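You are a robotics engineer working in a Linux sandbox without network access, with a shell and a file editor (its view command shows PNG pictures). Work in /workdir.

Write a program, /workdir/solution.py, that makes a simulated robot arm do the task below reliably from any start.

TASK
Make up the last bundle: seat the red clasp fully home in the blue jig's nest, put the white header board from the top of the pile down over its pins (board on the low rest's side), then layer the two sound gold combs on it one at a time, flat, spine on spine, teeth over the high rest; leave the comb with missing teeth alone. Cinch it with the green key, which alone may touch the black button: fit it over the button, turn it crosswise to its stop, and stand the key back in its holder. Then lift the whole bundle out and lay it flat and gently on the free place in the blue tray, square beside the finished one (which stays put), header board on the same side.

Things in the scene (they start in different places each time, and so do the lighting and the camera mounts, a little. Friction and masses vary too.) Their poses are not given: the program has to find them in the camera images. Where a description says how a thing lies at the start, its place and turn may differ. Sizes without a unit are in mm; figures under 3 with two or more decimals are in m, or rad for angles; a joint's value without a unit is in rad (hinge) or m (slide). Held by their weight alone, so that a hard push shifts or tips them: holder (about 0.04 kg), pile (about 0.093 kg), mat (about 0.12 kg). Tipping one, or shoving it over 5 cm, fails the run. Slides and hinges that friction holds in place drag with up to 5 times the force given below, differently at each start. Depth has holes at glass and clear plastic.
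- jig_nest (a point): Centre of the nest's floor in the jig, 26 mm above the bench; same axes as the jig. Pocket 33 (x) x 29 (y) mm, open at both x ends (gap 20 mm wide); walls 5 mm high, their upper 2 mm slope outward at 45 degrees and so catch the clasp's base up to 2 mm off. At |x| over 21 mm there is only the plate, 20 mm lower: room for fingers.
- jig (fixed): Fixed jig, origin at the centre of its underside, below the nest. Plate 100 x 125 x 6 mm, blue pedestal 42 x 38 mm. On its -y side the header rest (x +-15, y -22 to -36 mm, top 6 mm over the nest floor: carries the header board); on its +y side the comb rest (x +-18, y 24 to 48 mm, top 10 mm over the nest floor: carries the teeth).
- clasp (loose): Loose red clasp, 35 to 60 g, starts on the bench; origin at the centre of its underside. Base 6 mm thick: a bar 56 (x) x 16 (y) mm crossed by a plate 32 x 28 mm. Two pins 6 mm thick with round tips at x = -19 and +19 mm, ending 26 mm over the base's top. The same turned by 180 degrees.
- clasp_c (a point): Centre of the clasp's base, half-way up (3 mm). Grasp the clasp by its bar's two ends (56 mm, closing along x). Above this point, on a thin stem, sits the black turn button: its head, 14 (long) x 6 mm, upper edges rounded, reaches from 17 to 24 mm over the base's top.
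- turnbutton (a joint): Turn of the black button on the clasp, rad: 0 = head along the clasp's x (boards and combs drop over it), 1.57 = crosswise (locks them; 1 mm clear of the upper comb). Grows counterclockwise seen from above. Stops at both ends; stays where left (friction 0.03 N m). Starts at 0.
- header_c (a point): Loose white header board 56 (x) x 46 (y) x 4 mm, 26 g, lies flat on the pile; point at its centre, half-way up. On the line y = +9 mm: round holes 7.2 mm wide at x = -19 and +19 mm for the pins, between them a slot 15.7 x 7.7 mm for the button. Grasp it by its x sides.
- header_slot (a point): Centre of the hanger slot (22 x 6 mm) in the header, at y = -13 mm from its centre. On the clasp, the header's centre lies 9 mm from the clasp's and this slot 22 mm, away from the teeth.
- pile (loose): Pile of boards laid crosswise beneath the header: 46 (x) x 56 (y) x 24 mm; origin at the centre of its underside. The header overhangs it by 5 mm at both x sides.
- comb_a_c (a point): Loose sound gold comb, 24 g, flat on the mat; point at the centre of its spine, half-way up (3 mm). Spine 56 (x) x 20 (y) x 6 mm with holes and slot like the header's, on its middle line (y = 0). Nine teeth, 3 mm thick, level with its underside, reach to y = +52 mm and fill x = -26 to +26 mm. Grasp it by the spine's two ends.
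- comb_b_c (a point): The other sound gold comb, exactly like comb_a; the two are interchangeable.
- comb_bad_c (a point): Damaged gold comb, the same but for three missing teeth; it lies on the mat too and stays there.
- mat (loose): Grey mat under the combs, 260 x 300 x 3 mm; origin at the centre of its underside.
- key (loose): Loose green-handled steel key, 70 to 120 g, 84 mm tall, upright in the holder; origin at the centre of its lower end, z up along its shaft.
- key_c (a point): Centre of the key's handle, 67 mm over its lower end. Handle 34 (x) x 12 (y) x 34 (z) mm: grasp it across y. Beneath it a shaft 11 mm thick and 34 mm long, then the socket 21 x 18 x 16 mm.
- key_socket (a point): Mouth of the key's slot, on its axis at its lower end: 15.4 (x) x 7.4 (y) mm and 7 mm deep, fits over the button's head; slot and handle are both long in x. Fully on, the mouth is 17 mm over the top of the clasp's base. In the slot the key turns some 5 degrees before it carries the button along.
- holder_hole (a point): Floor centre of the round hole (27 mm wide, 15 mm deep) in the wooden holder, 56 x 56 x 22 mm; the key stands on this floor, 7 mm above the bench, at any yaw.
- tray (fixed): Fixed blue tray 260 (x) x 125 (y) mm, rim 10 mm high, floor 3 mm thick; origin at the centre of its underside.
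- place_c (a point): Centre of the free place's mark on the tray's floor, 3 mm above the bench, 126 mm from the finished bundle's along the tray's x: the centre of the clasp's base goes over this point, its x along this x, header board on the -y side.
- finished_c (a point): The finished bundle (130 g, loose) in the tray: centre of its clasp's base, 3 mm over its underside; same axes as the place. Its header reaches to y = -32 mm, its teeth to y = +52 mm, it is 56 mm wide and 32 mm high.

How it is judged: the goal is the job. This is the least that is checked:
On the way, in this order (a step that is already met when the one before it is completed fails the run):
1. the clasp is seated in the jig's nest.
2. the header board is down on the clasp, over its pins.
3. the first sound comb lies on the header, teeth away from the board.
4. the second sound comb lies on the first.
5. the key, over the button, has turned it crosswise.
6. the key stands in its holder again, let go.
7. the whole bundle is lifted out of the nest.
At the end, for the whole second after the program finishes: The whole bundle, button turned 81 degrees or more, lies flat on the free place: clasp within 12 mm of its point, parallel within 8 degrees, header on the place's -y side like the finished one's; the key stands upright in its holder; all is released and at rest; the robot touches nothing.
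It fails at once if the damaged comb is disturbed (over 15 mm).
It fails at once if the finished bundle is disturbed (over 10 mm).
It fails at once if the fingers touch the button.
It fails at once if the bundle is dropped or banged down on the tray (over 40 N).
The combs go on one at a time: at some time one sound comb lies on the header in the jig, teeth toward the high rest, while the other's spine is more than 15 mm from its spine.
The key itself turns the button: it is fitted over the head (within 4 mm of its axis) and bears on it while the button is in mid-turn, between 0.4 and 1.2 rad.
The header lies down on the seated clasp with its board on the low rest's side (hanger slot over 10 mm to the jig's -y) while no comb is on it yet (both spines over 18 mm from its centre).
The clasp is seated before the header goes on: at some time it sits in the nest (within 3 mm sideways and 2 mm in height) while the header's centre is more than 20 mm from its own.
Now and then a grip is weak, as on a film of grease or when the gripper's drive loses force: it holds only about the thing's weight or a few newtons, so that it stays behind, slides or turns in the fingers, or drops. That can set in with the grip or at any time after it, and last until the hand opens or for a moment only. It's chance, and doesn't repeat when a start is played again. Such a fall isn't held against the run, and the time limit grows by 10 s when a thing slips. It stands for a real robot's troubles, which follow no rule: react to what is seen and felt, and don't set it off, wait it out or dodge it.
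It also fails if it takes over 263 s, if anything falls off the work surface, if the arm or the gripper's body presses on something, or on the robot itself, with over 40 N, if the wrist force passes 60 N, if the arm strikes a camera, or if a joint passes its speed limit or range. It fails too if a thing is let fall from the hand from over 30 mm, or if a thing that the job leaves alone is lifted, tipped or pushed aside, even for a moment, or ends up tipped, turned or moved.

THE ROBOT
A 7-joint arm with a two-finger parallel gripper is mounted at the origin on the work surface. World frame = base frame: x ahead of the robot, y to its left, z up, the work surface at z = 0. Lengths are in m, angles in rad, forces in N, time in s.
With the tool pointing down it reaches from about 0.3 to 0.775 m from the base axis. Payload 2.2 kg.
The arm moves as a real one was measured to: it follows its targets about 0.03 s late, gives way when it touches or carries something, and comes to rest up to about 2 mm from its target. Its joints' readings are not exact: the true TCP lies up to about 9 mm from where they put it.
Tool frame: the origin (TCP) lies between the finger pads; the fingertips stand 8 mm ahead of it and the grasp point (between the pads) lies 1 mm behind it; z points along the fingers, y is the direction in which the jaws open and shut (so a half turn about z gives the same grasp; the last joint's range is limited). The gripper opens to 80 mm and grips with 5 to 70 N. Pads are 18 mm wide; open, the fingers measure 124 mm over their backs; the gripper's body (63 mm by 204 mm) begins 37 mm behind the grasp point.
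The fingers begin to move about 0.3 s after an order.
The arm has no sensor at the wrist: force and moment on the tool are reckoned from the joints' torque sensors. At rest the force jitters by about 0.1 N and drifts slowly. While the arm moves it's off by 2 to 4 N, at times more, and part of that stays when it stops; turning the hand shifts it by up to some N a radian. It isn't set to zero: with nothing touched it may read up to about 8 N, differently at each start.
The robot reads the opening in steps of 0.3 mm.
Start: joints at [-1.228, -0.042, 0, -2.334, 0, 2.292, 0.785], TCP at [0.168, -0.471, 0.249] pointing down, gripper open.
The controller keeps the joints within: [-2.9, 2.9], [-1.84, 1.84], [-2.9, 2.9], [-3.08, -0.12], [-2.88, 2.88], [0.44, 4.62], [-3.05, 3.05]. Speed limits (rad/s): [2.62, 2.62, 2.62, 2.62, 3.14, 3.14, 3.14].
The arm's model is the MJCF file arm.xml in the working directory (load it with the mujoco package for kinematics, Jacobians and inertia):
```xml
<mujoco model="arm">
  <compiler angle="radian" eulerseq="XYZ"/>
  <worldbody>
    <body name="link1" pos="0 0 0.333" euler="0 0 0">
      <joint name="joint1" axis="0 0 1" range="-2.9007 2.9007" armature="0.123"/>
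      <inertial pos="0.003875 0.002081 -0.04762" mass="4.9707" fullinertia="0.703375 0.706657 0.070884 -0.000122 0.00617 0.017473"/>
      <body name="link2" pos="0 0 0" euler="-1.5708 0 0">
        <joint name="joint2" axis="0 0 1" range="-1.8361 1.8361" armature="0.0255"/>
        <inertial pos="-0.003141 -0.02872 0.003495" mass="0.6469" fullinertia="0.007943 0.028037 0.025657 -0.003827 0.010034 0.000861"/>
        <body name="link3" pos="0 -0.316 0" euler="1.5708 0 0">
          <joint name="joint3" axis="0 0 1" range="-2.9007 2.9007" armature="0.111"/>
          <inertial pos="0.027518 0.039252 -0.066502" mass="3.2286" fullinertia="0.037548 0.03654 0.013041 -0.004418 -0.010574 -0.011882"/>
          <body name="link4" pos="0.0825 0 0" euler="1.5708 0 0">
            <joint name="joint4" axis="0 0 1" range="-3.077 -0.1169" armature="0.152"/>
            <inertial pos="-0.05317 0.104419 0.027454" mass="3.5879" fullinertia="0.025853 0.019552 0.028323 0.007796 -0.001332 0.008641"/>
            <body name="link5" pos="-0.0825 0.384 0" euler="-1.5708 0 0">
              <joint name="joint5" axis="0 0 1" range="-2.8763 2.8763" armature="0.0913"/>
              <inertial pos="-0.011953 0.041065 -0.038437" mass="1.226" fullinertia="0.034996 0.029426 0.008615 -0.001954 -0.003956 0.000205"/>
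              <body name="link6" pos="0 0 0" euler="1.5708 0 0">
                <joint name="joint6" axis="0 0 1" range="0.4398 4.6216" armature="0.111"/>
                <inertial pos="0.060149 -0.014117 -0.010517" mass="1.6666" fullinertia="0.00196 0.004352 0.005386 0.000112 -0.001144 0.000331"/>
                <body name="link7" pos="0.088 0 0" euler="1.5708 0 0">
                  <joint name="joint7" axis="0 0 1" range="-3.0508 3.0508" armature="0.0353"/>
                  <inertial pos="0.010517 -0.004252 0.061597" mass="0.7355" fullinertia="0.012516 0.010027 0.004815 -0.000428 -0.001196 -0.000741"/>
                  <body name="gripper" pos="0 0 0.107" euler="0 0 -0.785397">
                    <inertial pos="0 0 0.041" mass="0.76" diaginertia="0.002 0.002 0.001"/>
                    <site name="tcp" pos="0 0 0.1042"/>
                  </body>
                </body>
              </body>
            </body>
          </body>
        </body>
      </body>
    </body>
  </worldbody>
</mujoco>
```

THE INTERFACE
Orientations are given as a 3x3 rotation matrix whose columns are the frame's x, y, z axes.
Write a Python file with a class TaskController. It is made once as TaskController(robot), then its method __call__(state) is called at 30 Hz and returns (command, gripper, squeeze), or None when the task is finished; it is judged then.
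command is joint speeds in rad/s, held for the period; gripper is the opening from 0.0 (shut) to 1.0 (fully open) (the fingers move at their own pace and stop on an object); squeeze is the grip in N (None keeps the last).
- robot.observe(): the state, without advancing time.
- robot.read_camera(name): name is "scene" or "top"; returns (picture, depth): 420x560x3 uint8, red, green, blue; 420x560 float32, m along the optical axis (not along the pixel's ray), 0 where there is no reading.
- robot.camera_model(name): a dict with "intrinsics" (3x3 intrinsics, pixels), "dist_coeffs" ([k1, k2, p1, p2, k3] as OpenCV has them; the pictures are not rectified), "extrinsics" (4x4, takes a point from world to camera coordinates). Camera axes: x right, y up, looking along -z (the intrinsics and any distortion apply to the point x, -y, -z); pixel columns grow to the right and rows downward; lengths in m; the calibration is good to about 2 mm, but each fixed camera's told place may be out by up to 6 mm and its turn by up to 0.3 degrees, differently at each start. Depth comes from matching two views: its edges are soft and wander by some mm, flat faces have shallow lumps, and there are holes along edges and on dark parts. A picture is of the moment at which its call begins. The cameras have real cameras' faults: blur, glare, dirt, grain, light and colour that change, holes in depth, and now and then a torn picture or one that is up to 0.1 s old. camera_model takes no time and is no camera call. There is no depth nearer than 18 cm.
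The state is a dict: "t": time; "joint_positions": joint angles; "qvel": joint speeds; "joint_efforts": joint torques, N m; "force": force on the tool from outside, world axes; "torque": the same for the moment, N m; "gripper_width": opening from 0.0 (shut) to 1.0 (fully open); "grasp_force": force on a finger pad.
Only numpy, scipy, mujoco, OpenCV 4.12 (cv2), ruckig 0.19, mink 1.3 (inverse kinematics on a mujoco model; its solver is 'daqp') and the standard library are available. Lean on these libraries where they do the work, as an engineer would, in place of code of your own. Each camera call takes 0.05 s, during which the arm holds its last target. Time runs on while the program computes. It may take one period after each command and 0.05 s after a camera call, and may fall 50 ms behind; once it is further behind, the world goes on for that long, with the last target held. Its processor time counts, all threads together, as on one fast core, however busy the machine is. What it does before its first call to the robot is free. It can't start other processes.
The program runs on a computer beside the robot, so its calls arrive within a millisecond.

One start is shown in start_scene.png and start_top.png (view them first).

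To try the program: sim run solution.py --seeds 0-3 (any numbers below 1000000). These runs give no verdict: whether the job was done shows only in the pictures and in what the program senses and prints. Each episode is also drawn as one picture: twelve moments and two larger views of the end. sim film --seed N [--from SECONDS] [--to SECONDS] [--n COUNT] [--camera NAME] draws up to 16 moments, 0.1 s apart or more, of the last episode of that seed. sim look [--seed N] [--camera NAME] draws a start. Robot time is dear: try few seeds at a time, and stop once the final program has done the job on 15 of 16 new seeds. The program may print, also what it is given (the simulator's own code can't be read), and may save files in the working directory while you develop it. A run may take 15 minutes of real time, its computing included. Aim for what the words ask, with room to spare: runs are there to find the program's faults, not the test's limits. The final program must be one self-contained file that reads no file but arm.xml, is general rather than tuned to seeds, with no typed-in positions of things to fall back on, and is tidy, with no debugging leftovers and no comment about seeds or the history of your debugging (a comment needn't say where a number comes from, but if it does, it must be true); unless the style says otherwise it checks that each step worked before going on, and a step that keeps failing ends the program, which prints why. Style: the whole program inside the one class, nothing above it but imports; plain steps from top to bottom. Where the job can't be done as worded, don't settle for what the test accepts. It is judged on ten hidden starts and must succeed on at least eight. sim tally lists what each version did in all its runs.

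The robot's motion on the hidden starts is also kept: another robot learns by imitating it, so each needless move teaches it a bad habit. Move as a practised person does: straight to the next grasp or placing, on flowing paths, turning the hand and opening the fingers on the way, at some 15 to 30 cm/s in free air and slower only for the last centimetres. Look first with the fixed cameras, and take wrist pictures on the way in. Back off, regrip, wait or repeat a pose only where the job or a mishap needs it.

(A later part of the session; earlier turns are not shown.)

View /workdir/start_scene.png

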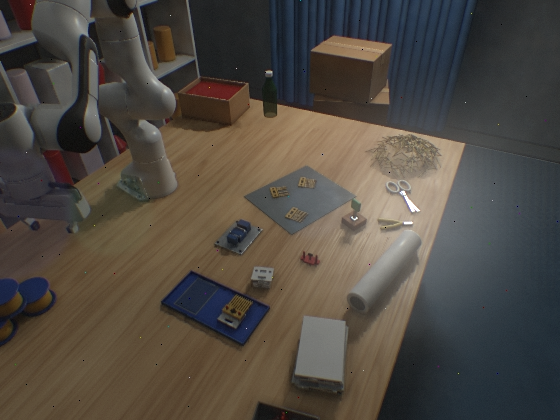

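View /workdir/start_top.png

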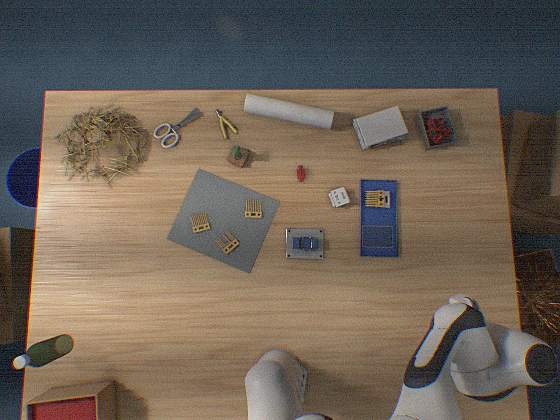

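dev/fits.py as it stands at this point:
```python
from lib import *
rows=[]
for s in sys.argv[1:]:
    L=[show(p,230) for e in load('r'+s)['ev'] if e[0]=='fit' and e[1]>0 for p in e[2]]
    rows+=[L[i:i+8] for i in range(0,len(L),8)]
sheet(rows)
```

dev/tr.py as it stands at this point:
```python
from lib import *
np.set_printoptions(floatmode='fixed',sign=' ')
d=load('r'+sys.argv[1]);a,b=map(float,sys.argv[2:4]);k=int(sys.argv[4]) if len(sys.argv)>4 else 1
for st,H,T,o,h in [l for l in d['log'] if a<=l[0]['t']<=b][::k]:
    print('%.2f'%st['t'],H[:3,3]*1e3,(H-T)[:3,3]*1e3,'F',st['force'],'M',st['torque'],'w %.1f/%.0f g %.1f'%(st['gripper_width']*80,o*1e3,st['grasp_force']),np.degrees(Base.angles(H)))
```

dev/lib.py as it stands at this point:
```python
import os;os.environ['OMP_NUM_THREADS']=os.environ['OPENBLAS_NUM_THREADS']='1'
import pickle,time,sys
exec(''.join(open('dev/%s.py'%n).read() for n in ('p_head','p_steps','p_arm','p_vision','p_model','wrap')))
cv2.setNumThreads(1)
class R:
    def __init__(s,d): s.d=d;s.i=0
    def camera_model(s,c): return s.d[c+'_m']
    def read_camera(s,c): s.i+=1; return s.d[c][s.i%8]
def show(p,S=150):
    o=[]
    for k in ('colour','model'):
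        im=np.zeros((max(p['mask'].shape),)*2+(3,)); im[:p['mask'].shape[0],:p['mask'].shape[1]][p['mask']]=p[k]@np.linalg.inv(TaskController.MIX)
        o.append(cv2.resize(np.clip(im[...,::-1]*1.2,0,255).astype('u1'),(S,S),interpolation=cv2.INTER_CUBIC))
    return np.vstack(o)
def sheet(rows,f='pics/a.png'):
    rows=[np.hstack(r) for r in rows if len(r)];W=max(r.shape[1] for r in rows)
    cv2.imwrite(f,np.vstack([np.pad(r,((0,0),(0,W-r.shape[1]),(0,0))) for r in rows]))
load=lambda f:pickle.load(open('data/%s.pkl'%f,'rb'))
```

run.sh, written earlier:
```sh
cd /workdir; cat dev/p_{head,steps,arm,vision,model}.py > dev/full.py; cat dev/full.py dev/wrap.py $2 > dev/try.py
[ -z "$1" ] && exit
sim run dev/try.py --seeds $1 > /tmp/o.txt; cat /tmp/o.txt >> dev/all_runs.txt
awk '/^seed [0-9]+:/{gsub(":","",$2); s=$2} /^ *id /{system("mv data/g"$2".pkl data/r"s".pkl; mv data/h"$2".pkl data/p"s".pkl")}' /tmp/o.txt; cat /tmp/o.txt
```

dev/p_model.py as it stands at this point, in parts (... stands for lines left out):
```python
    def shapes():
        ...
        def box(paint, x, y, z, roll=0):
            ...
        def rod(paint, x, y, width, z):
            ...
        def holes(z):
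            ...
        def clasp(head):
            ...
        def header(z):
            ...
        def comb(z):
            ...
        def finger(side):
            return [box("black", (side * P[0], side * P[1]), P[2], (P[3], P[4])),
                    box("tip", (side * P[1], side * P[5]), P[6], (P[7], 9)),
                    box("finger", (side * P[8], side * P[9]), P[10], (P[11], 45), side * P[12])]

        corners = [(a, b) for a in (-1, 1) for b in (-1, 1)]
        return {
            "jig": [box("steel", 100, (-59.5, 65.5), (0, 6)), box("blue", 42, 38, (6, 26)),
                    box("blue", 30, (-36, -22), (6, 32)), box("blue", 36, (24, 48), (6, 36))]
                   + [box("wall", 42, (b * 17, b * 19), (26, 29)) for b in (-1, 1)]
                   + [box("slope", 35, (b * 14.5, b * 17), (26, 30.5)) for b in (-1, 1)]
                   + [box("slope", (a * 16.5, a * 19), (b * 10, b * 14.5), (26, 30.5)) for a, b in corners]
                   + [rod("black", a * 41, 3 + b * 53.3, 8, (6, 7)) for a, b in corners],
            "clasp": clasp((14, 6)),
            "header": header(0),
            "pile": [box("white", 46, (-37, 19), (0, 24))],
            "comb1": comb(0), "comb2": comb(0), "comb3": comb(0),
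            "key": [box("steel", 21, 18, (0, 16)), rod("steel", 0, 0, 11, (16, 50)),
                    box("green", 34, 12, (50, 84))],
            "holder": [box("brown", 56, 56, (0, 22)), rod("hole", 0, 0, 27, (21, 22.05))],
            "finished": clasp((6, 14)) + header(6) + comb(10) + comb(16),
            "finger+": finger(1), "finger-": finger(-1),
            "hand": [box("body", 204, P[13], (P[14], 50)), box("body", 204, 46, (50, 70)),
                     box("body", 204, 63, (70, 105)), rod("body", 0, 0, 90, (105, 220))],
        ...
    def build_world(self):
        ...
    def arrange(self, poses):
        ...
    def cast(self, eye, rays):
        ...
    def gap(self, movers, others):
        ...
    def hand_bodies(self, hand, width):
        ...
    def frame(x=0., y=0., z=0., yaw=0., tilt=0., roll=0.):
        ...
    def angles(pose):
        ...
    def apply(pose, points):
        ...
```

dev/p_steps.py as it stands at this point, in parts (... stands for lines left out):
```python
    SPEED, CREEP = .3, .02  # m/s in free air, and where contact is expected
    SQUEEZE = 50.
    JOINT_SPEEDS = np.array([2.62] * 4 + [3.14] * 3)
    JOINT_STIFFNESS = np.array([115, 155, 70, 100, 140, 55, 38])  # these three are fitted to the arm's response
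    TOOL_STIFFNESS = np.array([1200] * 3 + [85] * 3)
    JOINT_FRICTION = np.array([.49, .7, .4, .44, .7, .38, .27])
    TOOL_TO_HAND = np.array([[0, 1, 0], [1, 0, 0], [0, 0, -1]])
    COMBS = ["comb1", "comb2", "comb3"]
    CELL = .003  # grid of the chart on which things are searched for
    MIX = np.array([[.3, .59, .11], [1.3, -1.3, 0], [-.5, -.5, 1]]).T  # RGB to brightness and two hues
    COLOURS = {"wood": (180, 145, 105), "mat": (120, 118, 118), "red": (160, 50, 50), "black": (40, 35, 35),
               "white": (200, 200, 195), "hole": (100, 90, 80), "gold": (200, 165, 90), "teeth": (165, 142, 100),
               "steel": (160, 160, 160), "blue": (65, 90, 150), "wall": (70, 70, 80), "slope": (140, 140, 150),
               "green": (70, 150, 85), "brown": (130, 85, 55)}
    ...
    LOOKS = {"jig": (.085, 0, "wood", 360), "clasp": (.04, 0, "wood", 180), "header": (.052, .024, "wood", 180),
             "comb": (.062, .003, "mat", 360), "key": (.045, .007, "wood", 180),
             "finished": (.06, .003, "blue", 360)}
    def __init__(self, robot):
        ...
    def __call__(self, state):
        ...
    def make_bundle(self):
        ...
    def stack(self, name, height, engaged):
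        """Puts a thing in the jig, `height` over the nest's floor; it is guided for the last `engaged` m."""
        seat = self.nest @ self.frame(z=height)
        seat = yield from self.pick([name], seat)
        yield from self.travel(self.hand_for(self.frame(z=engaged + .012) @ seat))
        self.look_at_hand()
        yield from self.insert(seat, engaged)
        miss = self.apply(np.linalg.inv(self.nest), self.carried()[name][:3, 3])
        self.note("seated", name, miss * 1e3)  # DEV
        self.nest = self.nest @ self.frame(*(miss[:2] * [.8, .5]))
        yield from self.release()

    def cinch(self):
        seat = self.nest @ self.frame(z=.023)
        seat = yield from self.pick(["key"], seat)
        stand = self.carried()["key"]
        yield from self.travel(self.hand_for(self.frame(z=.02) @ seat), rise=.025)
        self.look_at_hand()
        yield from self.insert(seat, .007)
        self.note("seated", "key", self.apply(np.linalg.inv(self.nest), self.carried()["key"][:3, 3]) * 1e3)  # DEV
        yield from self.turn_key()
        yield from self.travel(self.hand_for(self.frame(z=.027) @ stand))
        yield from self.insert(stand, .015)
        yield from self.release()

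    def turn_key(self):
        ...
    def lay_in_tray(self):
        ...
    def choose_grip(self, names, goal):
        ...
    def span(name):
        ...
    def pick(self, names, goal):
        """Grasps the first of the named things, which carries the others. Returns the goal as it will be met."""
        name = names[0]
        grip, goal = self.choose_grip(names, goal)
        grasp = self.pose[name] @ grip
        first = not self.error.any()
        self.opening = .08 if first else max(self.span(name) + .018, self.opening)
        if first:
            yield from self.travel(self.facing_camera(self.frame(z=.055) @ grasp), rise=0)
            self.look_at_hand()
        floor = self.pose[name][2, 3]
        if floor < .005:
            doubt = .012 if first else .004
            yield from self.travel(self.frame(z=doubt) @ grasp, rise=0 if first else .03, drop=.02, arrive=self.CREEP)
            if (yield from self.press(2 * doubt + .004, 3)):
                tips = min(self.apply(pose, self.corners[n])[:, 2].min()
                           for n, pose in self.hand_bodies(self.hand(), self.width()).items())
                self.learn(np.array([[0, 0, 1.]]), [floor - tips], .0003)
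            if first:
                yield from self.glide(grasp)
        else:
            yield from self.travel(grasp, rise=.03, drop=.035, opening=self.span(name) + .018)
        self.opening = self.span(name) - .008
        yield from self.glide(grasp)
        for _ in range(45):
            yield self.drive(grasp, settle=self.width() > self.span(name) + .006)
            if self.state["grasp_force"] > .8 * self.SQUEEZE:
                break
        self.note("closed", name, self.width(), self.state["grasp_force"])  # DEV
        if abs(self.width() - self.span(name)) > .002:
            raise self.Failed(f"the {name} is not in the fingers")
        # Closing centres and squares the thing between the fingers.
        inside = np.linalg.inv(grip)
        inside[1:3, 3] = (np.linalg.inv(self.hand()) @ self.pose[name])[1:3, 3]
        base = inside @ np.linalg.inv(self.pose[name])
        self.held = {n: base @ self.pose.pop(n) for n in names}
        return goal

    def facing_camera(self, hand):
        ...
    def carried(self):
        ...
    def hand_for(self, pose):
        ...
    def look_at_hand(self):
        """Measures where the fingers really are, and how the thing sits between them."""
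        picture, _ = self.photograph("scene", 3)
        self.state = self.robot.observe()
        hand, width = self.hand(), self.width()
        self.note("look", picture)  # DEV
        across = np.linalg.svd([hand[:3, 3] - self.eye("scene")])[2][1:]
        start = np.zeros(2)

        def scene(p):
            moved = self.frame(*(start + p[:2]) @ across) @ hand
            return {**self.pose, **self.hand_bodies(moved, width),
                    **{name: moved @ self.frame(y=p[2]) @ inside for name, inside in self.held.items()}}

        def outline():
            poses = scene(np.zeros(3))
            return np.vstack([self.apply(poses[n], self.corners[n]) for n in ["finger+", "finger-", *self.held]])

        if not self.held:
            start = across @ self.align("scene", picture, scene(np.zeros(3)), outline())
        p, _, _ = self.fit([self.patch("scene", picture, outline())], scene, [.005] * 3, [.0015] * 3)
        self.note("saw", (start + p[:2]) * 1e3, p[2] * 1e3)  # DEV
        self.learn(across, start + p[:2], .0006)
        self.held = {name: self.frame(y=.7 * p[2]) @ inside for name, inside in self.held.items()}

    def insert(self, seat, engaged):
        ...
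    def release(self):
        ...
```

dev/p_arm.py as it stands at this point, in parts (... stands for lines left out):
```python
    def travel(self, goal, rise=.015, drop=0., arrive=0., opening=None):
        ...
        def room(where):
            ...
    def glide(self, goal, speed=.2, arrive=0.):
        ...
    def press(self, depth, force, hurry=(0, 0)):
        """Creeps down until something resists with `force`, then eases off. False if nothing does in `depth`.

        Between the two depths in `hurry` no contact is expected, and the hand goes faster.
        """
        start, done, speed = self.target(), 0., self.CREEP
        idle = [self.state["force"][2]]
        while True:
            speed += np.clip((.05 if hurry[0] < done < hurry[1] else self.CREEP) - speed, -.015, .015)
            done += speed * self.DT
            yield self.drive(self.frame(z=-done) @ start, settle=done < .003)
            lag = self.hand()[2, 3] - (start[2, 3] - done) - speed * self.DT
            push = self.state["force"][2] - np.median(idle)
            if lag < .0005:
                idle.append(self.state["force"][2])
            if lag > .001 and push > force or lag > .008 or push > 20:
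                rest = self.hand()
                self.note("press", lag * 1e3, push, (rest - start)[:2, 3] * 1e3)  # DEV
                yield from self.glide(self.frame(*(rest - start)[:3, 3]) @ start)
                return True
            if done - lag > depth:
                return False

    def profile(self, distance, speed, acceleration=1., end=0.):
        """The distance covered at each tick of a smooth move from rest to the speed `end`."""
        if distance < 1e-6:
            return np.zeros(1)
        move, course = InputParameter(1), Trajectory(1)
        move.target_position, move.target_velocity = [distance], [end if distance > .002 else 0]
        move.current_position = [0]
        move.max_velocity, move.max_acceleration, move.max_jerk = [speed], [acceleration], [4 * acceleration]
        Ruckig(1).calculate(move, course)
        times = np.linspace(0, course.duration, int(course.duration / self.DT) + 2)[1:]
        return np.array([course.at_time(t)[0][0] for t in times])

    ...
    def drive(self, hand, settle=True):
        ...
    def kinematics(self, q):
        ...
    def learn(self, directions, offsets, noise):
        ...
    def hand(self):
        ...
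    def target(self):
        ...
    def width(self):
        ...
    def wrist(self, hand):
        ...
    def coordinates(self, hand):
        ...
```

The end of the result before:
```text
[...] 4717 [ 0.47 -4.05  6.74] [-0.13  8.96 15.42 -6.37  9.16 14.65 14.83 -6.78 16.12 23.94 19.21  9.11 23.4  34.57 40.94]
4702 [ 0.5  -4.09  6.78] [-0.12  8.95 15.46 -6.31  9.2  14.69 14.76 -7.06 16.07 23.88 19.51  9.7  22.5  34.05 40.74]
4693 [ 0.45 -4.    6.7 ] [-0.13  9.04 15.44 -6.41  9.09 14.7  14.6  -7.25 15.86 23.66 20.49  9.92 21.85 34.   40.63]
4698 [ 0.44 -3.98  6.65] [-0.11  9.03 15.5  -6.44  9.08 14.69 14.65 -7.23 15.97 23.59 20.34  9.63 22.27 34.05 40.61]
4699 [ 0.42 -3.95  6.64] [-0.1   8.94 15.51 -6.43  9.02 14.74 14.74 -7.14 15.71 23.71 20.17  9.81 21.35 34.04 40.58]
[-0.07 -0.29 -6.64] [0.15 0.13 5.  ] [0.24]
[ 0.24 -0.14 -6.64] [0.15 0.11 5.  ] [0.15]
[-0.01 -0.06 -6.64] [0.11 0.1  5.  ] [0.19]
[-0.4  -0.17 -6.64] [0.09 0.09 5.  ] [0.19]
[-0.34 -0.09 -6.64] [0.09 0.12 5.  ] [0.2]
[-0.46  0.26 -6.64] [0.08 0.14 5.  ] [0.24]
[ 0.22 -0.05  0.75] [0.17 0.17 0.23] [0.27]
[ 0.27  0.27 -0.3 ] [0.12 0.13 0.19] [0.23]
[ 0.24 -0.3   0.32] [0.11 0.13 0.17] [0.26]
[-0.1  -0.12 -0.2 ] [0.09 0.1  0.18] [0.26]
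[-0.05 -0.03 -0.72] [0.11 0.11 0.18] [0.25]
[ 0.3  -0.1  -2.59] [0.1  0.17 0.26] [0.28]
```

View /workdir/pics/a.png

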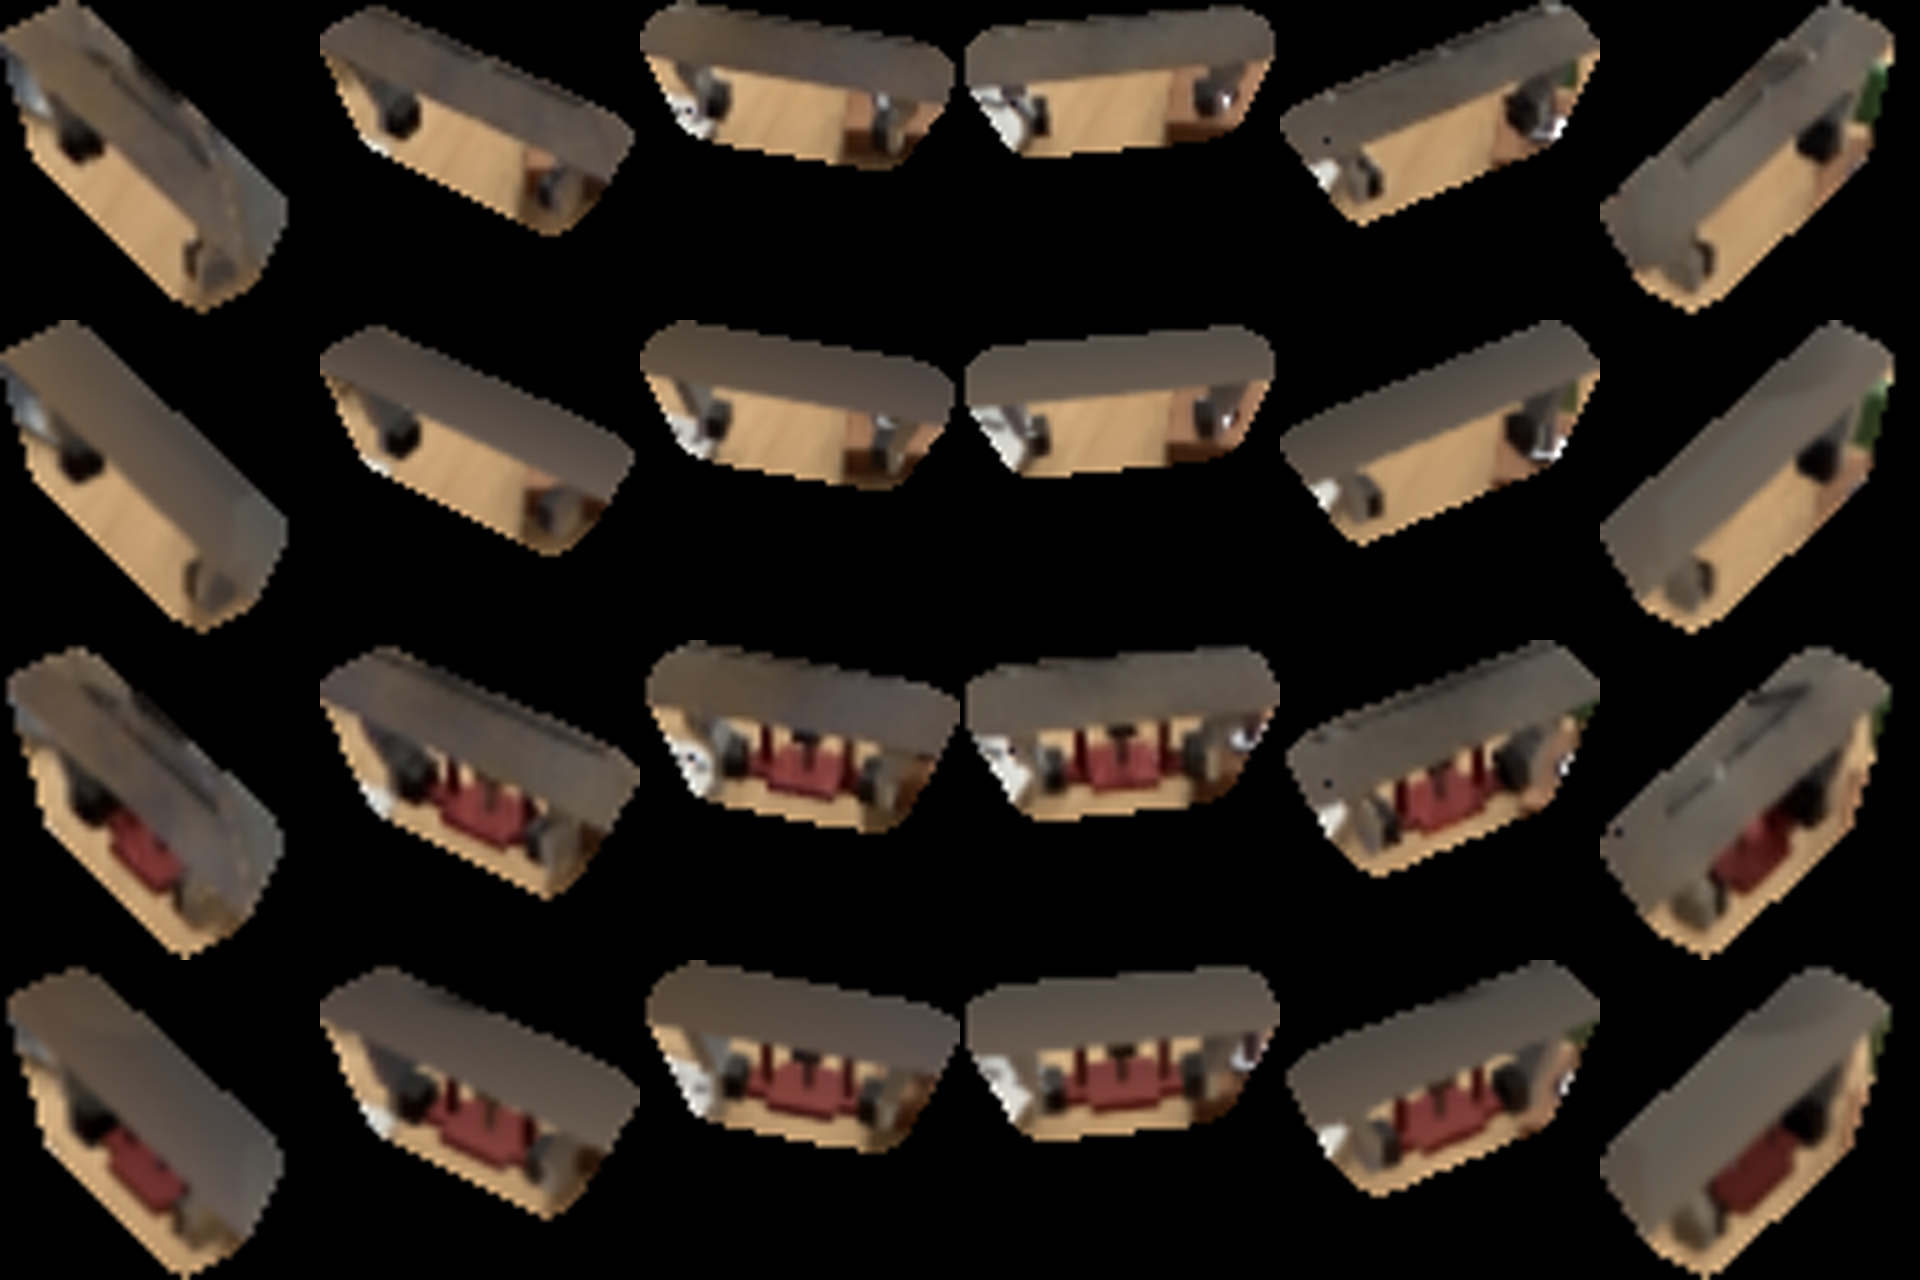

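```bash
cd /workdir; python - <<'E'
s=open('dev/p_model.py').read()
s=s.replace("side * P[0]","0")
for i,v in enumerate([0,9,15.5,-6.4,9,14.7,14.7,-7.1,15.8,23.7,20,9.7,22,34,40.6]): s=s.replace("P[%d]"%i,str(v))
s=s.replace('box("body", 204, 63, (70, 105))','box("body", 204, 56, (70, 105))')
open('dev/p_model.py','w').write(s)
s=open('dev/p_steps.py').read()
a=s.index("                tips = min(");b=s.index("                self.learn(np.array([[0, 0, 1.")
s=s[:a]+"                tips = self.apply(self.hand(), np.array([[0, -.008, -.008], [0, .008, -.008]]))[:, 2].min()\n"+s[b:]
s=s.replace("        self.look_at_hand()","        yield from self.look_at_hand()")
s=s.replace('''        picture, _ = self.photograph("scene", 3)
''','''        yield from self.hold(4)
        picture, _ = self.photograph("scene", 3)
''').replace('outline())\n        p, _, _','outline(), 7)\n        p, _, _').replace('picture, outline())]','picture, outline(), backdrop=True)]').replace("y=.7 * p[2]","y=p[2]")
open('dev/p_steps.py','w').write(s)
s=open('dev/p_arm.py').read()
a=s.index("            if lag > .001 and push");b=s.index("    def profile(")
s=s[:a]+'''            if lag > .001 and push > force or lag > .008 or push > force + 8:
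                break
            if done - lag > depth:
                return False
        sideways = (self.hand() - start)[:2, 3]
        self.note("press", lag * 1e3, push, sideways * 1e3)  # DEV
        ticks = 3 + int(lag / .001)
        for share in (1 - np.cos(np.linspace(0, np.pi, ticks + 1)[1:])) / 2:
            self.trim *= .5
            yield self.drive(self.frame(*sideways * share, (lag + .0005) * share - done) @ start, settle=False)
        return True

    def hold(self, ticks, settle=True):
        target = self.target()
        for _ in range(ticks):
            yield self.drive(target, settle)

'''+s[b:]
open('dev/p_arm.py','w').write(s)
E
bash dev/run.sh 3-4; python dev/fits.py 3 4
```

View /workdir/pics/a.png

```text
seed 3: ran (21.57 s, 0.99 s of it while the program computed)
  peaks (forces smoothed over 0.04 s; joint_speed as a share of its limit): {'wrist_N': 11.61, 'joint_speed': 0.5}
  printed:
    0.00 agree [-0.24-0.14j  0.23-0.12j -0.66-0.19j  0.36+0.2j  -0.13+0.06j -0.01-0.j    0.31+0.17j]
    0.00 teeth {'comb1': 0.9, 'comb2': 0.79, 'comb3': 0.14}
    0.00 grip clasp 0.0 0.016 [ 0.79  0.53 -0.63]
    4.11 saw [4.53 3.45] 0.0
    4.11 learn [4.53 3.45] [6.2  4.51]
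    5.98 press 0.0035 15.1936 [0.15 0.21]
    6.08 learn [3.16] [3.59]
    7.02 closed clasp 0.0549 50.2779
    9.53 saw [ 2.6  -0.03] -3.113
    9.53 learn [ 2.6  -0.03] [2.03 1.55]
    10.56 press 3.2338 10.0742 [-0.3   0.07]
    10.76 insert clasp 0 0 True 0.7339
    10.76 seated clasp [-0.37  0.06  0.73]
    11.19 grip header 0.0 0.0089 [-0.62 -1.04 -0.63]
    13.62 closed header 0.0549 50.0016
    15.44 saw [-0.18 -0.09] 2.6133
    15.44 learn [-0.18 -0.09] [0.83 0.81]
    17.01 press 3.5936 10.1914 [0.1  0.57]
    17.21 insert header 0 0 True 0.1931
    17.21 seated header [0.06 0.55 6.19]
    17.64 grip comb2 0.0 0.009 [-0.63  0.37  2.52]
    19.64 press 1.241 3.2447 [0.23 0.1 ]
    19.77 learn [-0.28] [1.24]
    20.27 closed comb2 0.0609 49.6652
    Stopped at 20.3 s: the comb2 is not in the fingers
    id 7861
seed 4: ran (55.98 s, 1.15 s of it while the program computed)
  peaks (forces smoothed over 0.04 s; joint_speed as a share of its limit): {'wrist_N': 16.87, 'joint_speed': 0.73}
  printed:
    0.00 agree [-0.61+0.82j -0.03+0.18j -0.09-0.36j  0.31-0.15j  0.02-0.39j  0.27+0.39j -0.13-0.11j]
    0.00 teeth {'comb1': 0.9, 'comb2': 0.9, 'comb3': 0.15}
    0.00 grip clasp 0.0 0.016 [ 0.79 -0.44 -0.46]
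    4.37 saw [1.87 0.16] 0.0
    4.37 learn [1.87 0.16] [5.88 4.29]
    6.21 press 1.4341 4.2758 [0.05 0.11]
    6.34 learn [3.58] [3.]
    7.28 closed clasp 0.0549 50.1312
    9.03 saw [ 0.35 -1.18] 1.4913
    9.03 learn [ 0.35 -1.18] [1.14 0.96]
    9.94 press 3.9956 13.0446 [-0.28  0.99]
    10.14 insert clasp 0 0 True 2.8309
    11.14 press 2.8496 11.6767 [0.06 2.17]
    11.31 insert clasp 0 1 True 2.9098
    12.44 press 1.7907 12.5107 [-1.23  0.29]
    12.57 insert clasp 0 -1 True 0.0589
    12.57 seated clasp [-1.46  1.44  0.06]
    13.01 grip header 0.0 0.0087 [-0.46 -1.5  -0.46]
    15.28 closed header 0.0546 50.0052
    16.96 saw [ 0.23 -0.51] 2.3617
    16.96 learn [ 0.23 -0.51] [0.8  0.75]
    18.52 press 3.373 10.9903 [0.49 0.31]
    18.73 insert header 0 0 True -0.1077
    18.73 seated header [0.41 0.36 5.89]
    19.16 grip comb2 0.0 0.0089 [-0.46 -1.3  -0.46]
    21.52 press 1.0907 3.2501 [0.21 0.01]
    21.66 learn [0.54] [1.19]
    22.23 closed comb2 0.0549 50.0062
    24.41 saw [ 0.39 -0.33] -0.3749
    24.41 learn [ 0.39 -0.33] [0.72 0.7 ]
    25.88 press 3.0753 11.6639 [0.43 0.2 ]
    26.07 insert comb2 0 0 True -0.1121
    26.07 seated comb2 [0.3  0.25 9.89]
    26.51 grip comb1 0.0 0.0089 [-0.45 -0.14 -0.46]
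    29.27 press 1.9401 3.6992 [0.12 0.16]
    29.41 learn [0.42] [0.61]
    29.98 closed comb1 0.0549 49.9853
    32.52 saw [-0.08 -0.45] 1.9869
    32.52 learn [-0.08 -0.45] [0.69 0.67]
    33.93 press 2.9965 10.6527 [0.42 0.48]
    34.10 insert comb1 0 0 True -0.5205
    34.10 seated comb1 [ 0.03  0.44 15.48]
    34.53 grip key 0.0 0.02 [-0.46  1.32  1.12 -0.68]
    37.10 closed key 0.0118 50.1128
    38.98 saw [0.13 1.07] 0.9864
    38.98 learn [0.13 1.07] [0.69 0.68]
    40.15 press 3.5592 10.4602 [0.74 0.19]
    40.35 insert key 0 0 True -0.7573
    40.35 seated key [ 0.69  0.47 22.24]
    47.18 press 5.3978 10.2393 [0.85 0.13]
    47.45 insert key 0 0 True -0.0181
    47.88 grip clasp 0.0 0.0145 [1.32 2.69 1.63]
    50.25 closed clasp 0.0555 47.3752
    53.25 press 2.2402 5.5075 [ 0.43 -0.45]
    The bundle lies in the tray after 54.7 s.
    id 16586
seed 3 drawn, picture: /workdir/pics/film_19_3.png
seed 4 drawn, picture: /workdir/pics/film_19_4.png
2 run
```

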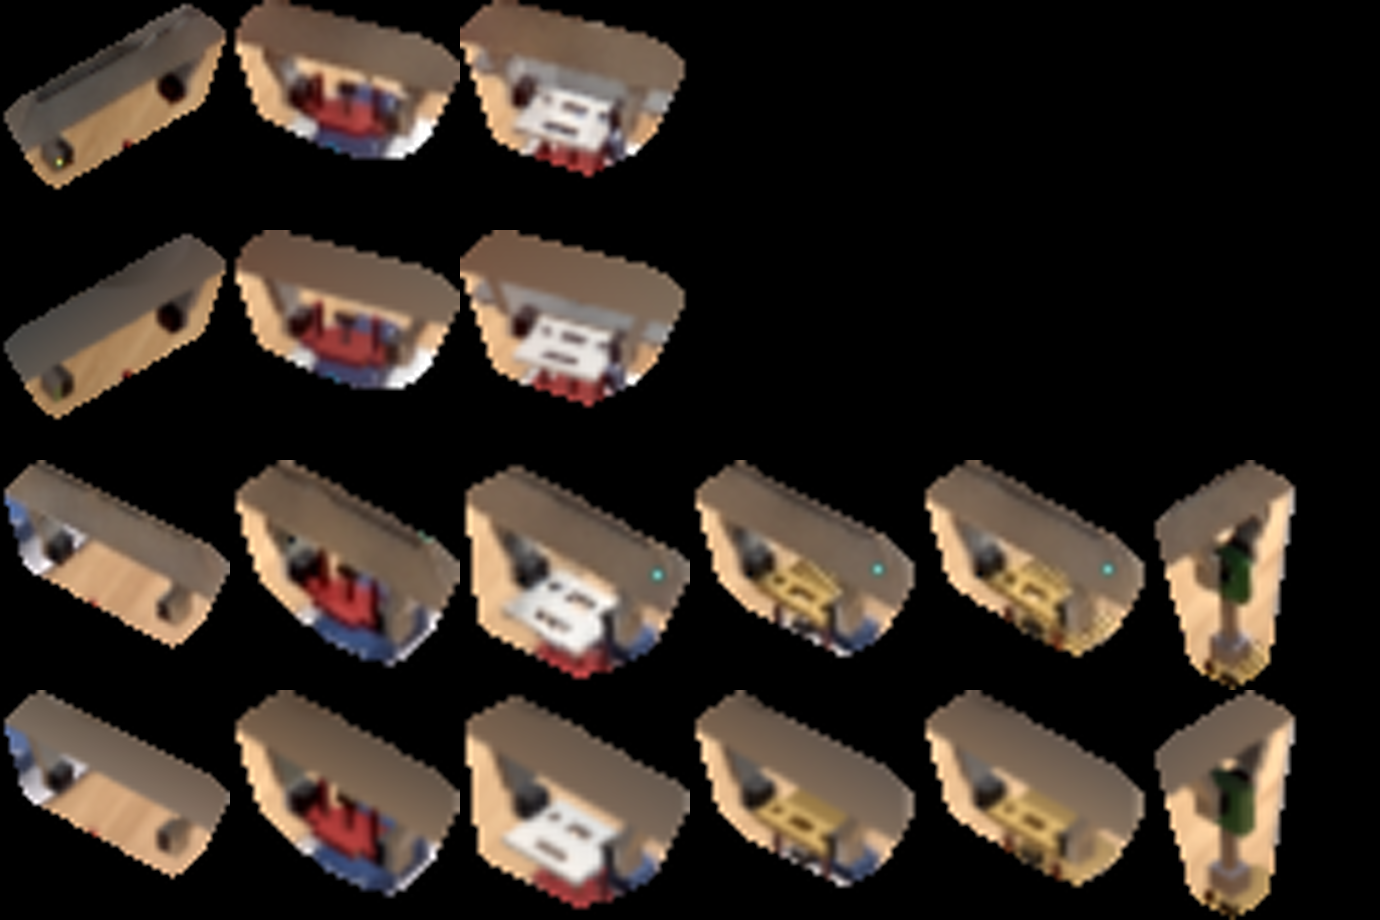

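View /workdir/pics/film_19_4.png

```bash
cd /workdir; python dev/tr.py 3 19.9 20.3; python dev/tr.py 4 40 44.5 3; cat > dev/an.py <<'E'
from lib import *
for s in sys.argv[1:]:
  d=load('r'+s);c=TaskController(None);c.cameras=d['cams']
  for tag,t,v in [e for e in d['ev'] if len(e)==3 and isinstance(e[2],dict) and 'pic' in e[2]]:
    if not v['held']: continue
    c.state=v['state'];hand=v['hand'];n=list(v['held'])[0];I=v['held'][n];pic=v['pic'].astype('f4');o=[]
    def scene(p):
        H=c.frame(*p[:2])@hand
        return {**v['pose'],**c.hand_bodies(H,v['width']),**{k:H@c.frame(0,p[2],p[3]-.005,tilt=p[4])@c.frame(z=.005)@J for k,J in v['held'].items()}}
    S=scene(np.zeros(5));pa=c.patch('scene',pic,np.vstack([c.apply(S[k],c.corners[k]) for k in ('finger+','finger-',n)]),backdrop=True)
    for sp in ([.005]*3+[1e-6]*2,[.005]*4+[.3]):
        p,C,m=c.fit([pa],scene,sp,[.0015]*4+[.05],20);o+=[p*[1e3,1e3,1e3,1e3,57.3],m]
    print(s,tag,n,I[1:3,3]*1e3,*o,np.sqrt(np.diag(C))[2:]*[1e3,1e3,57])
E
python dev/an.py 3 4
```

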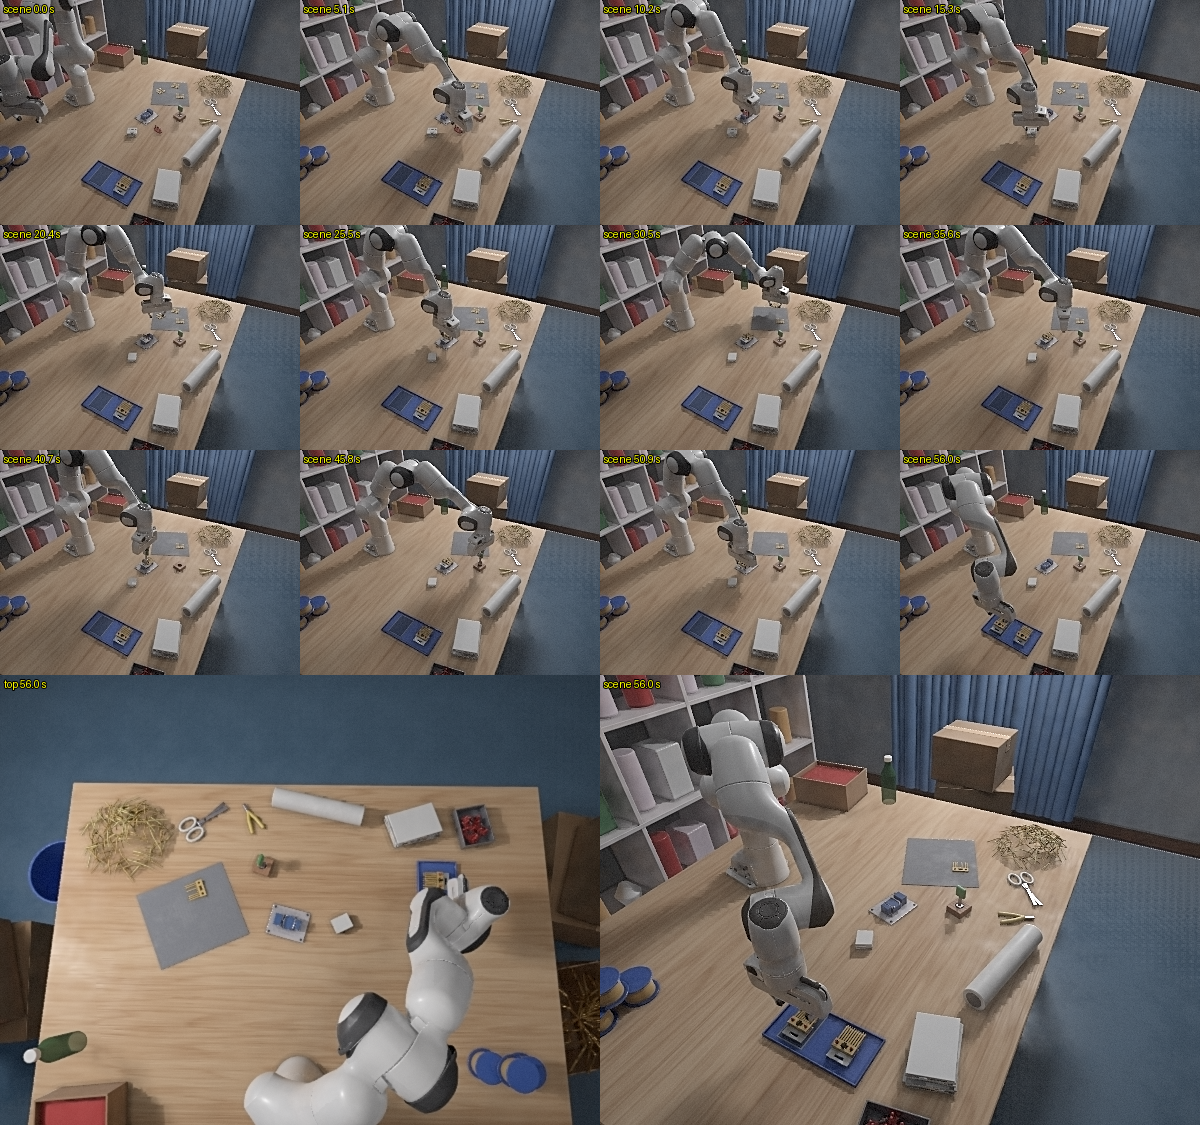

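```text
19.91 [ 446.43  287.98   10.89] [ 0.20  0.20 -0.63] F [ 1.01  1.29  1.73] M [ 0.09 -0.06 -0.00] w 74.0/48 g 0.0 [-33.28   0.03  -0.01]
19.94 [ 446.59  288.04   11.18] [ 0.38  0.31 -0.67] F [ 0.39  1.48  2.25] M [ 0.11 -0.03  0.05] w 74.0/48 g 0.0 [-33.29   0.06  -0.01]
19.98 [ 446.69  288.04   11.40] [ 0.48  0.34 -0.58] F [ 0.64  2.12  2.16] M [ 0.15 -0.04  0.06] w 74.0/48 g 0.0 [-33.29   0.07  -0.01]
20.01 [ 446.66  288.02   11.46] [ 0.46  0.32 -0.54] F [ 0.44  2.02  2.28] M [ 0.14 -0.03  0.05] w 74.0/48 g 0.0 [-33.29   0.05   0.01]
20.04 [ 446.62  288.00   11.44] [ 0.42  0.30 -0.56] F [-0.39  1.63  1.60] M [ 0.13  0.02  0.05] w 74.0/48 g 0.0 [-33.29   0.05   0.01]
20.07 [ 446.58  287.97   11.41] [ 0.37  0.27 -0.59] F [-0.39  1.99  1.23] M [ 0.10  0.05  0.06] w 74.0/48 g 0.0 [-33.29   0.04   0.01]
20.11 [ 446.57  287.96   11.40] [ 0.37  0.26 -0.60] F [-0.48  1.58  1.25] M [ 0.08  0.04  0.05] w 72.7/48 g 0.0 [-33.29   0.04   0.01]
20.14 [ 446.58  287.97   11.41] [ 0.38  0.27 -0.59] F [-0.39  1.54  0.99] M [ 0.09  0.04  0.06] w 70.5/48 g 0.0 [-33.29   0.04   0.01]
20.18 [ 446.58  287.97   11.41] [ 0.38  0.27 -0.59] F [-0.46  1.43  1.41] M [ 0.08  0.04  0.06] w 67.9/48 g 0.0 [-33.29   0.04   0.01]
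20.21 [ 446.57  287.95   11.39] [ 0.36  0.25 -0.61] F [-0.67  1.22  1.60] M [ 0.09  0.06  0.05] w 64.8/48 g 0.0 [-33.29   0.04   0.01]
20.24 [ 446.57  287.95   11.40] [ 0.36  0.25 -0.60] F [-0.84  1.41  1.23] M [ 0.07  0.07  0.08] w 61.9/48 g 26.4 [-33.29   0.04   0.01]
20.27 [ 446.58  287.96   11.42] [ 0.37  0.26 -0.58] F [-0.86  1.25  1.42] M [ 0.06  0.08  0.07] w 60.9/48 g 49.7 [-33.29   0.04   0.01]
40.02 [ 470.99   36.52  120.12] [ 0.61  0.26  2.50] F [-4.32 -1.10  4.08] M [-0.24  0.80 -0.03] w 11.8/4 g 50.0 [-104.58    0.08    0.11]
40.12 [ 471.07   36.44  119.92] [ 0.69  0.18  4.29] F [-5.21 -0.84  8.05] M [-0.17  1.07 -0.03] w 11.8/4 g 50.0 [-104.59    0.10    0.12]
40.22 [ 471.04   36.44  120.14] [ 0.30  0.09  2.49] F [-3.26 -1.00  2.75] M [-0.14  0.59 -0.00] w 11.8/4 g 50.0 [-104.59    0.08    0.11]
40.32 [ 471.07   36.44  120.22] [-0.04 -0.01  0.53] F [-2.40 -1.80  1.33] M [-0.29  0.49  0.06] w 11.8/4 g 50.0 [-104.59    0.06    0.10]
40.42 [ 471.05   36.44  120.17] [-0.06 -0.01  0.49] F [-3.41 -1.91  1.76] M [-0.29  0.62  0.04] w 11.8/4 g 50.0 [-104.55    0.06    0.10]
40.52 [ 471.10   36.43  120.21] [-0.01 -0.02  0.53] F [-3.47 -2.70  2.45] M [-0.44  0.70  0.05] w 11.8/4 g 50.0 [-103.90    0.07    0.09]
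40.62 [ 471.08   36.52  120.20] [-0.03  0.07  0.51] F [-2.46 -1.82  0.87] M [-0.32  0.52 -0.02] w 11.8/4 g 50.0 [-101.59    0.09    0.02]
40.72 [ 471.08   36.58  120.21] [-0.03  0.13  0.52] F [-3.69 -4.44  1.05] M [-0.75  0.80  0.08] w 11.8/4 g 50.0 [-96.82   0.11  -0.07]
40.82 [ 470.93   36.49  120.14] [-0.18  0.04  0.46] F [-3.17 -3.77  3.90] M [-0.77  0.87 -0.04] w 11.8/4 g 50.0 [-90.28   0.06  -0.14]
40.92 [ 470.83   36.46  120.13] [-0.29  0.02  0.44] F [-3.55 -1.24  3.94] M [-0.33  0.90 -0.13] w 11.8/4 g 50.0 [-82.96   0.02  -0.15]
41.02 [ 470.83   36.44  120.13] [-0.28 -0.01  0.45] F [-4.57 -2.74  2.91] M [-0.49  1.03 -0.12] w 11.8/4 g 50.0 [-75.58  -0.01  -0.15]
41.12 [ 470.81   36.48  120.13] [-0.30  0.03  0.45] F [-4.00 -1.36  3.49] M [-0.30  0.98 -0.18] w 11.8/4 g 50.0 [-68.18  -0.03  -0.15]
41.22 [ 470.79   36.53  120.13] [-0.32  0.08  0.44] F [-3.40 -2.19  2.92] M [-0.40  0.89 -0.13] w 11.8/4 g 50.0 [-60.78  -0.05  -0.14]
41.32 [ 470.76   36.51  120.12] [-0.35  0.07  0.44] F [-3.72 -2.15  3.02] M [-0.39  0.95 -0.17] w 11.8/4 g 50.0 [-53.39  -0.07  -0.13]
41.42 [ 470.73   36.55  120.11] [-0.38  0.10  0.43] F [-3.43 -2.14  2.44] M [-0.35  0.87 -0.13] w 11.8/4 g 50.0 [-45.99  -0.10  -0.11]
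41.52 [ 470.71   36.56  120.12] [-0.40  0.11  0.44] F [-1.07 -1.79  3.92] M [-0.37  0.55 -0.01] w 11.8/4 g 50.0 [-38.62  -0.11  -0.10]
41.62 [ 470.68   36.54  120.11] [-0.43  0.09  0.43] F [-2.42 -2.23  4.32] M [-0.47  0.76 -0.10] w 11.8/4 g 50.0 [-31.78  -0.12  -0.07]
41.72 [ 470.67   36.46  120.13] [-0.44  0.01  0.44] F [-1.81  0.08  3.06] M [-0.02  0.70 -0.03] w 11.8/4 g 50.0 [-26.54  -0.13  -0.05]
41.82 [ 470.66   36.42  120.12] [-0.45 -0.03  0.44] F [-0.66  1.17  2.54] M [ 0.19  0.54  0.03] w 11.8/4 g 50.0 [-23.47  -0.13  -0.04]
41.92 [ 470.66   36.40  120.12] [-0.45 -0.04  0.44] F [-4.02 -0.28  5.59] M [-0.17  0.97 -0.18] w 11.8/4 g 50.0 [-21.71  -0.13  -0.04]
42.02 [ 470.64   36.40  120.11] [-0.47 -0.05  0.42] F [-4.51  1.15  3.91] M [ 0.14  1.10 -0.19] w 11.8/4 g 50.0 [-20.27  -0.13  -0.03]
42.12 [ 470.65   36.39  120.13] [-0.46 -0.06  0.44] F [-4.35  1.29  5.72] M [ 0.09  1.03 -0.15] w 11.8/4 g 50.0 [-18.84  -0.13  -0.03]
42.22 [ 470.64   36.39  120.11] [-0.48 -0.06  0.43] F [-1.55  1.39  5.72] M [ 0.07  0.62 -0.03] w 11.8/4 g 50.0 [-17.41  -0.13  -0.02]
42.32 [ 470.63   36.37  120.11] [-0.48 -0.07  0.42] F [-1.12  0.49  4.70] M [ 0.02  0.57 -0.02] w 11.8/4 g 50.0 [-15.98  -0.13  -0.02]
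42.42 [ 470.64   36.38  120.12] [-0.48 -0.07  0.43] F [-3.01  1.68  4.52] M [ 0.19  0.85 -0.06] w 11.8/4 g 50.0 [-14.55  -0.13  -0.01]
42.52 [ 470.64   36.38  120.13] [-0.47 -0.06  0.44] F [-1.31  1.09  4.24] M [ 0.14  0.62  0.00] w 11.8/4 g 50.0 [-13.12  -0.13  -0.01]
42.62 [ 470.62   36.37  120.11] [-0.49 -0.07  0.43] F [-2.78 -0.12  4.69] M [-0.10  0.83 -0.11] w 11.8/4 g 50.0 [-11.69  -0.13  -0.00]
42.72 [ 470.61   36.38  120.11] [-0.50 -0.07  0.43] F [-1.36  0.63  4.65] M [ 0.02  0.65 -0.02] w 11.8/4 g 50.0 [-10.26  -0.13   0.00]
42.82 [ 470.62   36.37  120.12] [-0.49 -0.08  0.44] F [-1.48  1.26  4.70] M [ 0.13  0.62  0.00] w 11.8/4 g 50.0 [-8.83 -0.12  0.01]
42.92 [ 470.62   36.37  120.13] [-0.49 -0.08  0.44] F [-2.40  1.52  3.57] M [ 0.21  0.83 -0.03] w 11.8/4 g 50.0 [-7.39 -0.12  0.01]
43.02 [ 470.61   36.35  120.13] [-0.50 -0.09  0.44] F [-1.34  1.34  3.60] M [ 0.21  0.65  0.02] w 11.8/4 g 50.0 [-5.96 -0.12  0.02]
43.12 [ 470.60   36.35  120.12] [-0.51 -0.09  0.43] F [-0.63  1.22  3.15] M [ 0.19  0.56  0.04] w 11.8/4 g 50.0 [-4.53 -0.12  0.02]
43.22 [ 470.61   36.35  120.13] [-0.50 -0.09  0.44] F [-3.70  1.29  1.98] M [ 0.27  1.03 -0.09] w 11.8/4 g 50.0 [-3.10 -0.11  0.02]
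43.32 [ 470.61   36.34  120.13] [-0.50 -0.10  0.44] F [-3.88  2.07  2.56] M [ 0.33  1.06 -0.07] w 11.8/4 g 50.0 [-1.67 -0.11  0.03]
43.42 [ 470.59   36.36  120.12] [-0.52 -0.09  0.43] F [-3.74  1.93  4.79] M [ 0.19  0.98 -0.07] w 11.8/4 g 50.0 [-0.24 -0.11  0.03]
43.52 [ 470.59   36.34  120.12] [-0.52 -0.11  0.43] F [-2.37  1.56  4.64] M [ 0.11  0.73 -0.00] w 11.8/4 g 50.0 [ 1.19 -0.10  0.04]
43.62 [ 470.59   36.24  120.12] [-0.52 -0.20  0.43] F [-3.08  1.17  5.26] M [ 0.07  0.87 -0.11] w 11.8/4 g 50.0 [ 2.60 -0.10  0.04]
43.72 [ 470.58   36.15  120.11] [-0.53 -0.29  0.42] F [-3.32  2.79  2.55] M [ 0.41  1.05 -0.05] w 11.8/4 g 50.0 [ 3.75 -0.10  0.05]
43.82 [ 470.59   36.17  120.12] [-0.52 -0.28  0.44] F [-1.71  2.33  3.53] M [ 0.27  0.71  0.05] w 11.8/4 g 50.0 [ 3.37 -0.09  0.05]
43.92 [ 470.58   36.20  120.12] [-0.53 -0.24  0.43] F [-1.70  0.45  3.88] M [-0.13  0.72  0.01] w 11.8/4 g 50.0 [ 1.81 -0.03  0.05]
44.02 [ 470.59   36.17  120.11] [-0.52 -0.28  0.43] F [-2.16  1.27  2.44] M [ 0.13  0.77  0.04] w 11.8/4 g 50.0 [ 0.24 -0.02  0.05]
44.12 [ 470.61   36.18  120.13] [-0.51 -0.27  0.42] F [-1.82  1.24  2.17] M [ 0.13  0.78  0.04] w 11.8/4 g 50.0 [-0.25 -0.02  0.05]
44.22 [ 470.68   36.20  120.20] [-0.43 -0.25 -0.84] F [-2.38  1.59 -0.16] M [ 0.18  0.85  0.04] w 11.8/4 g 50.0 [-0.26 -0.02  0.05]
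44.32 [ 471.05   36.25  121.20] [-0.08 -0.21 -4.86] F [-2.17  2.12 -5.01] M [ 0.30  0.52 -0.03] w 11.8/4 g 50.0 [-0.38  0.04  0.04]
44.42 [ 472.71   36.86  126.08] [ 0.50 -0.11 -6.72] F [-1.70  1.40 -5.63] M [ 0.32  0.56  0.01] w 11.8/4 g 50.0 [-0.59  0.07 -0.11]
3 look clasp [-0.07 -9.08] [ 1.38  2.57 -3.16 -0.   -0.  ] [0.21] [ 0.96  2.76 -0.45 -2.77 -0.55] [0.2] [0.45 0.39 0.76]
3 look header [ 0.05 -7.2 ] [ 0.05 -0.27  2.4  -0.    0.  ] [0.21] [-0.1  -0.04  3.15 -0.47  2.13] [0.2] [0.4  0.35 0.48]
4 look clasp [ 0.   -9.02] [ 1.43 -0.85  1.44 -0.   -0.  ] [0.21] [ 0.3  -0.13  2.97 -2.68 -0.7 ] [0.2] [0.3  0.33 0.62]
4 look header [ 0.14 -7.2 ] [ 0.61 -0.18  2.2  -0.    0.  ] [0.24] [ 0.55 -0.11  2.83 -0.52  1.3 ] [0.23] [0.3  0.29 0.6 ]
4 look comb2 [ 0.16 -8.42] [ 0.58 -0.02 -0.37 -0.    0.  ] [0.29] [-0.04  0.4   1.82 -2.24  3.1 ] [0.28] [0.35 0.35 1.28]
4 look comb1 [-0.19 -8.66] [ 0.46 -0.59  1.93 -0.    0.  ] [0.3] [-0.06 -0.08  3.24 -1.72  2.36] [0.3] [0.33 0.37 1.19]
4 look key [  0.05 -71.96] [-1.12  1.41  1.09 -0.    0.  ] [0.24] [-1.17  1.65 -2.66 -1.22  4.8 ] [0.21] [0.26 0.29 0.34]
```

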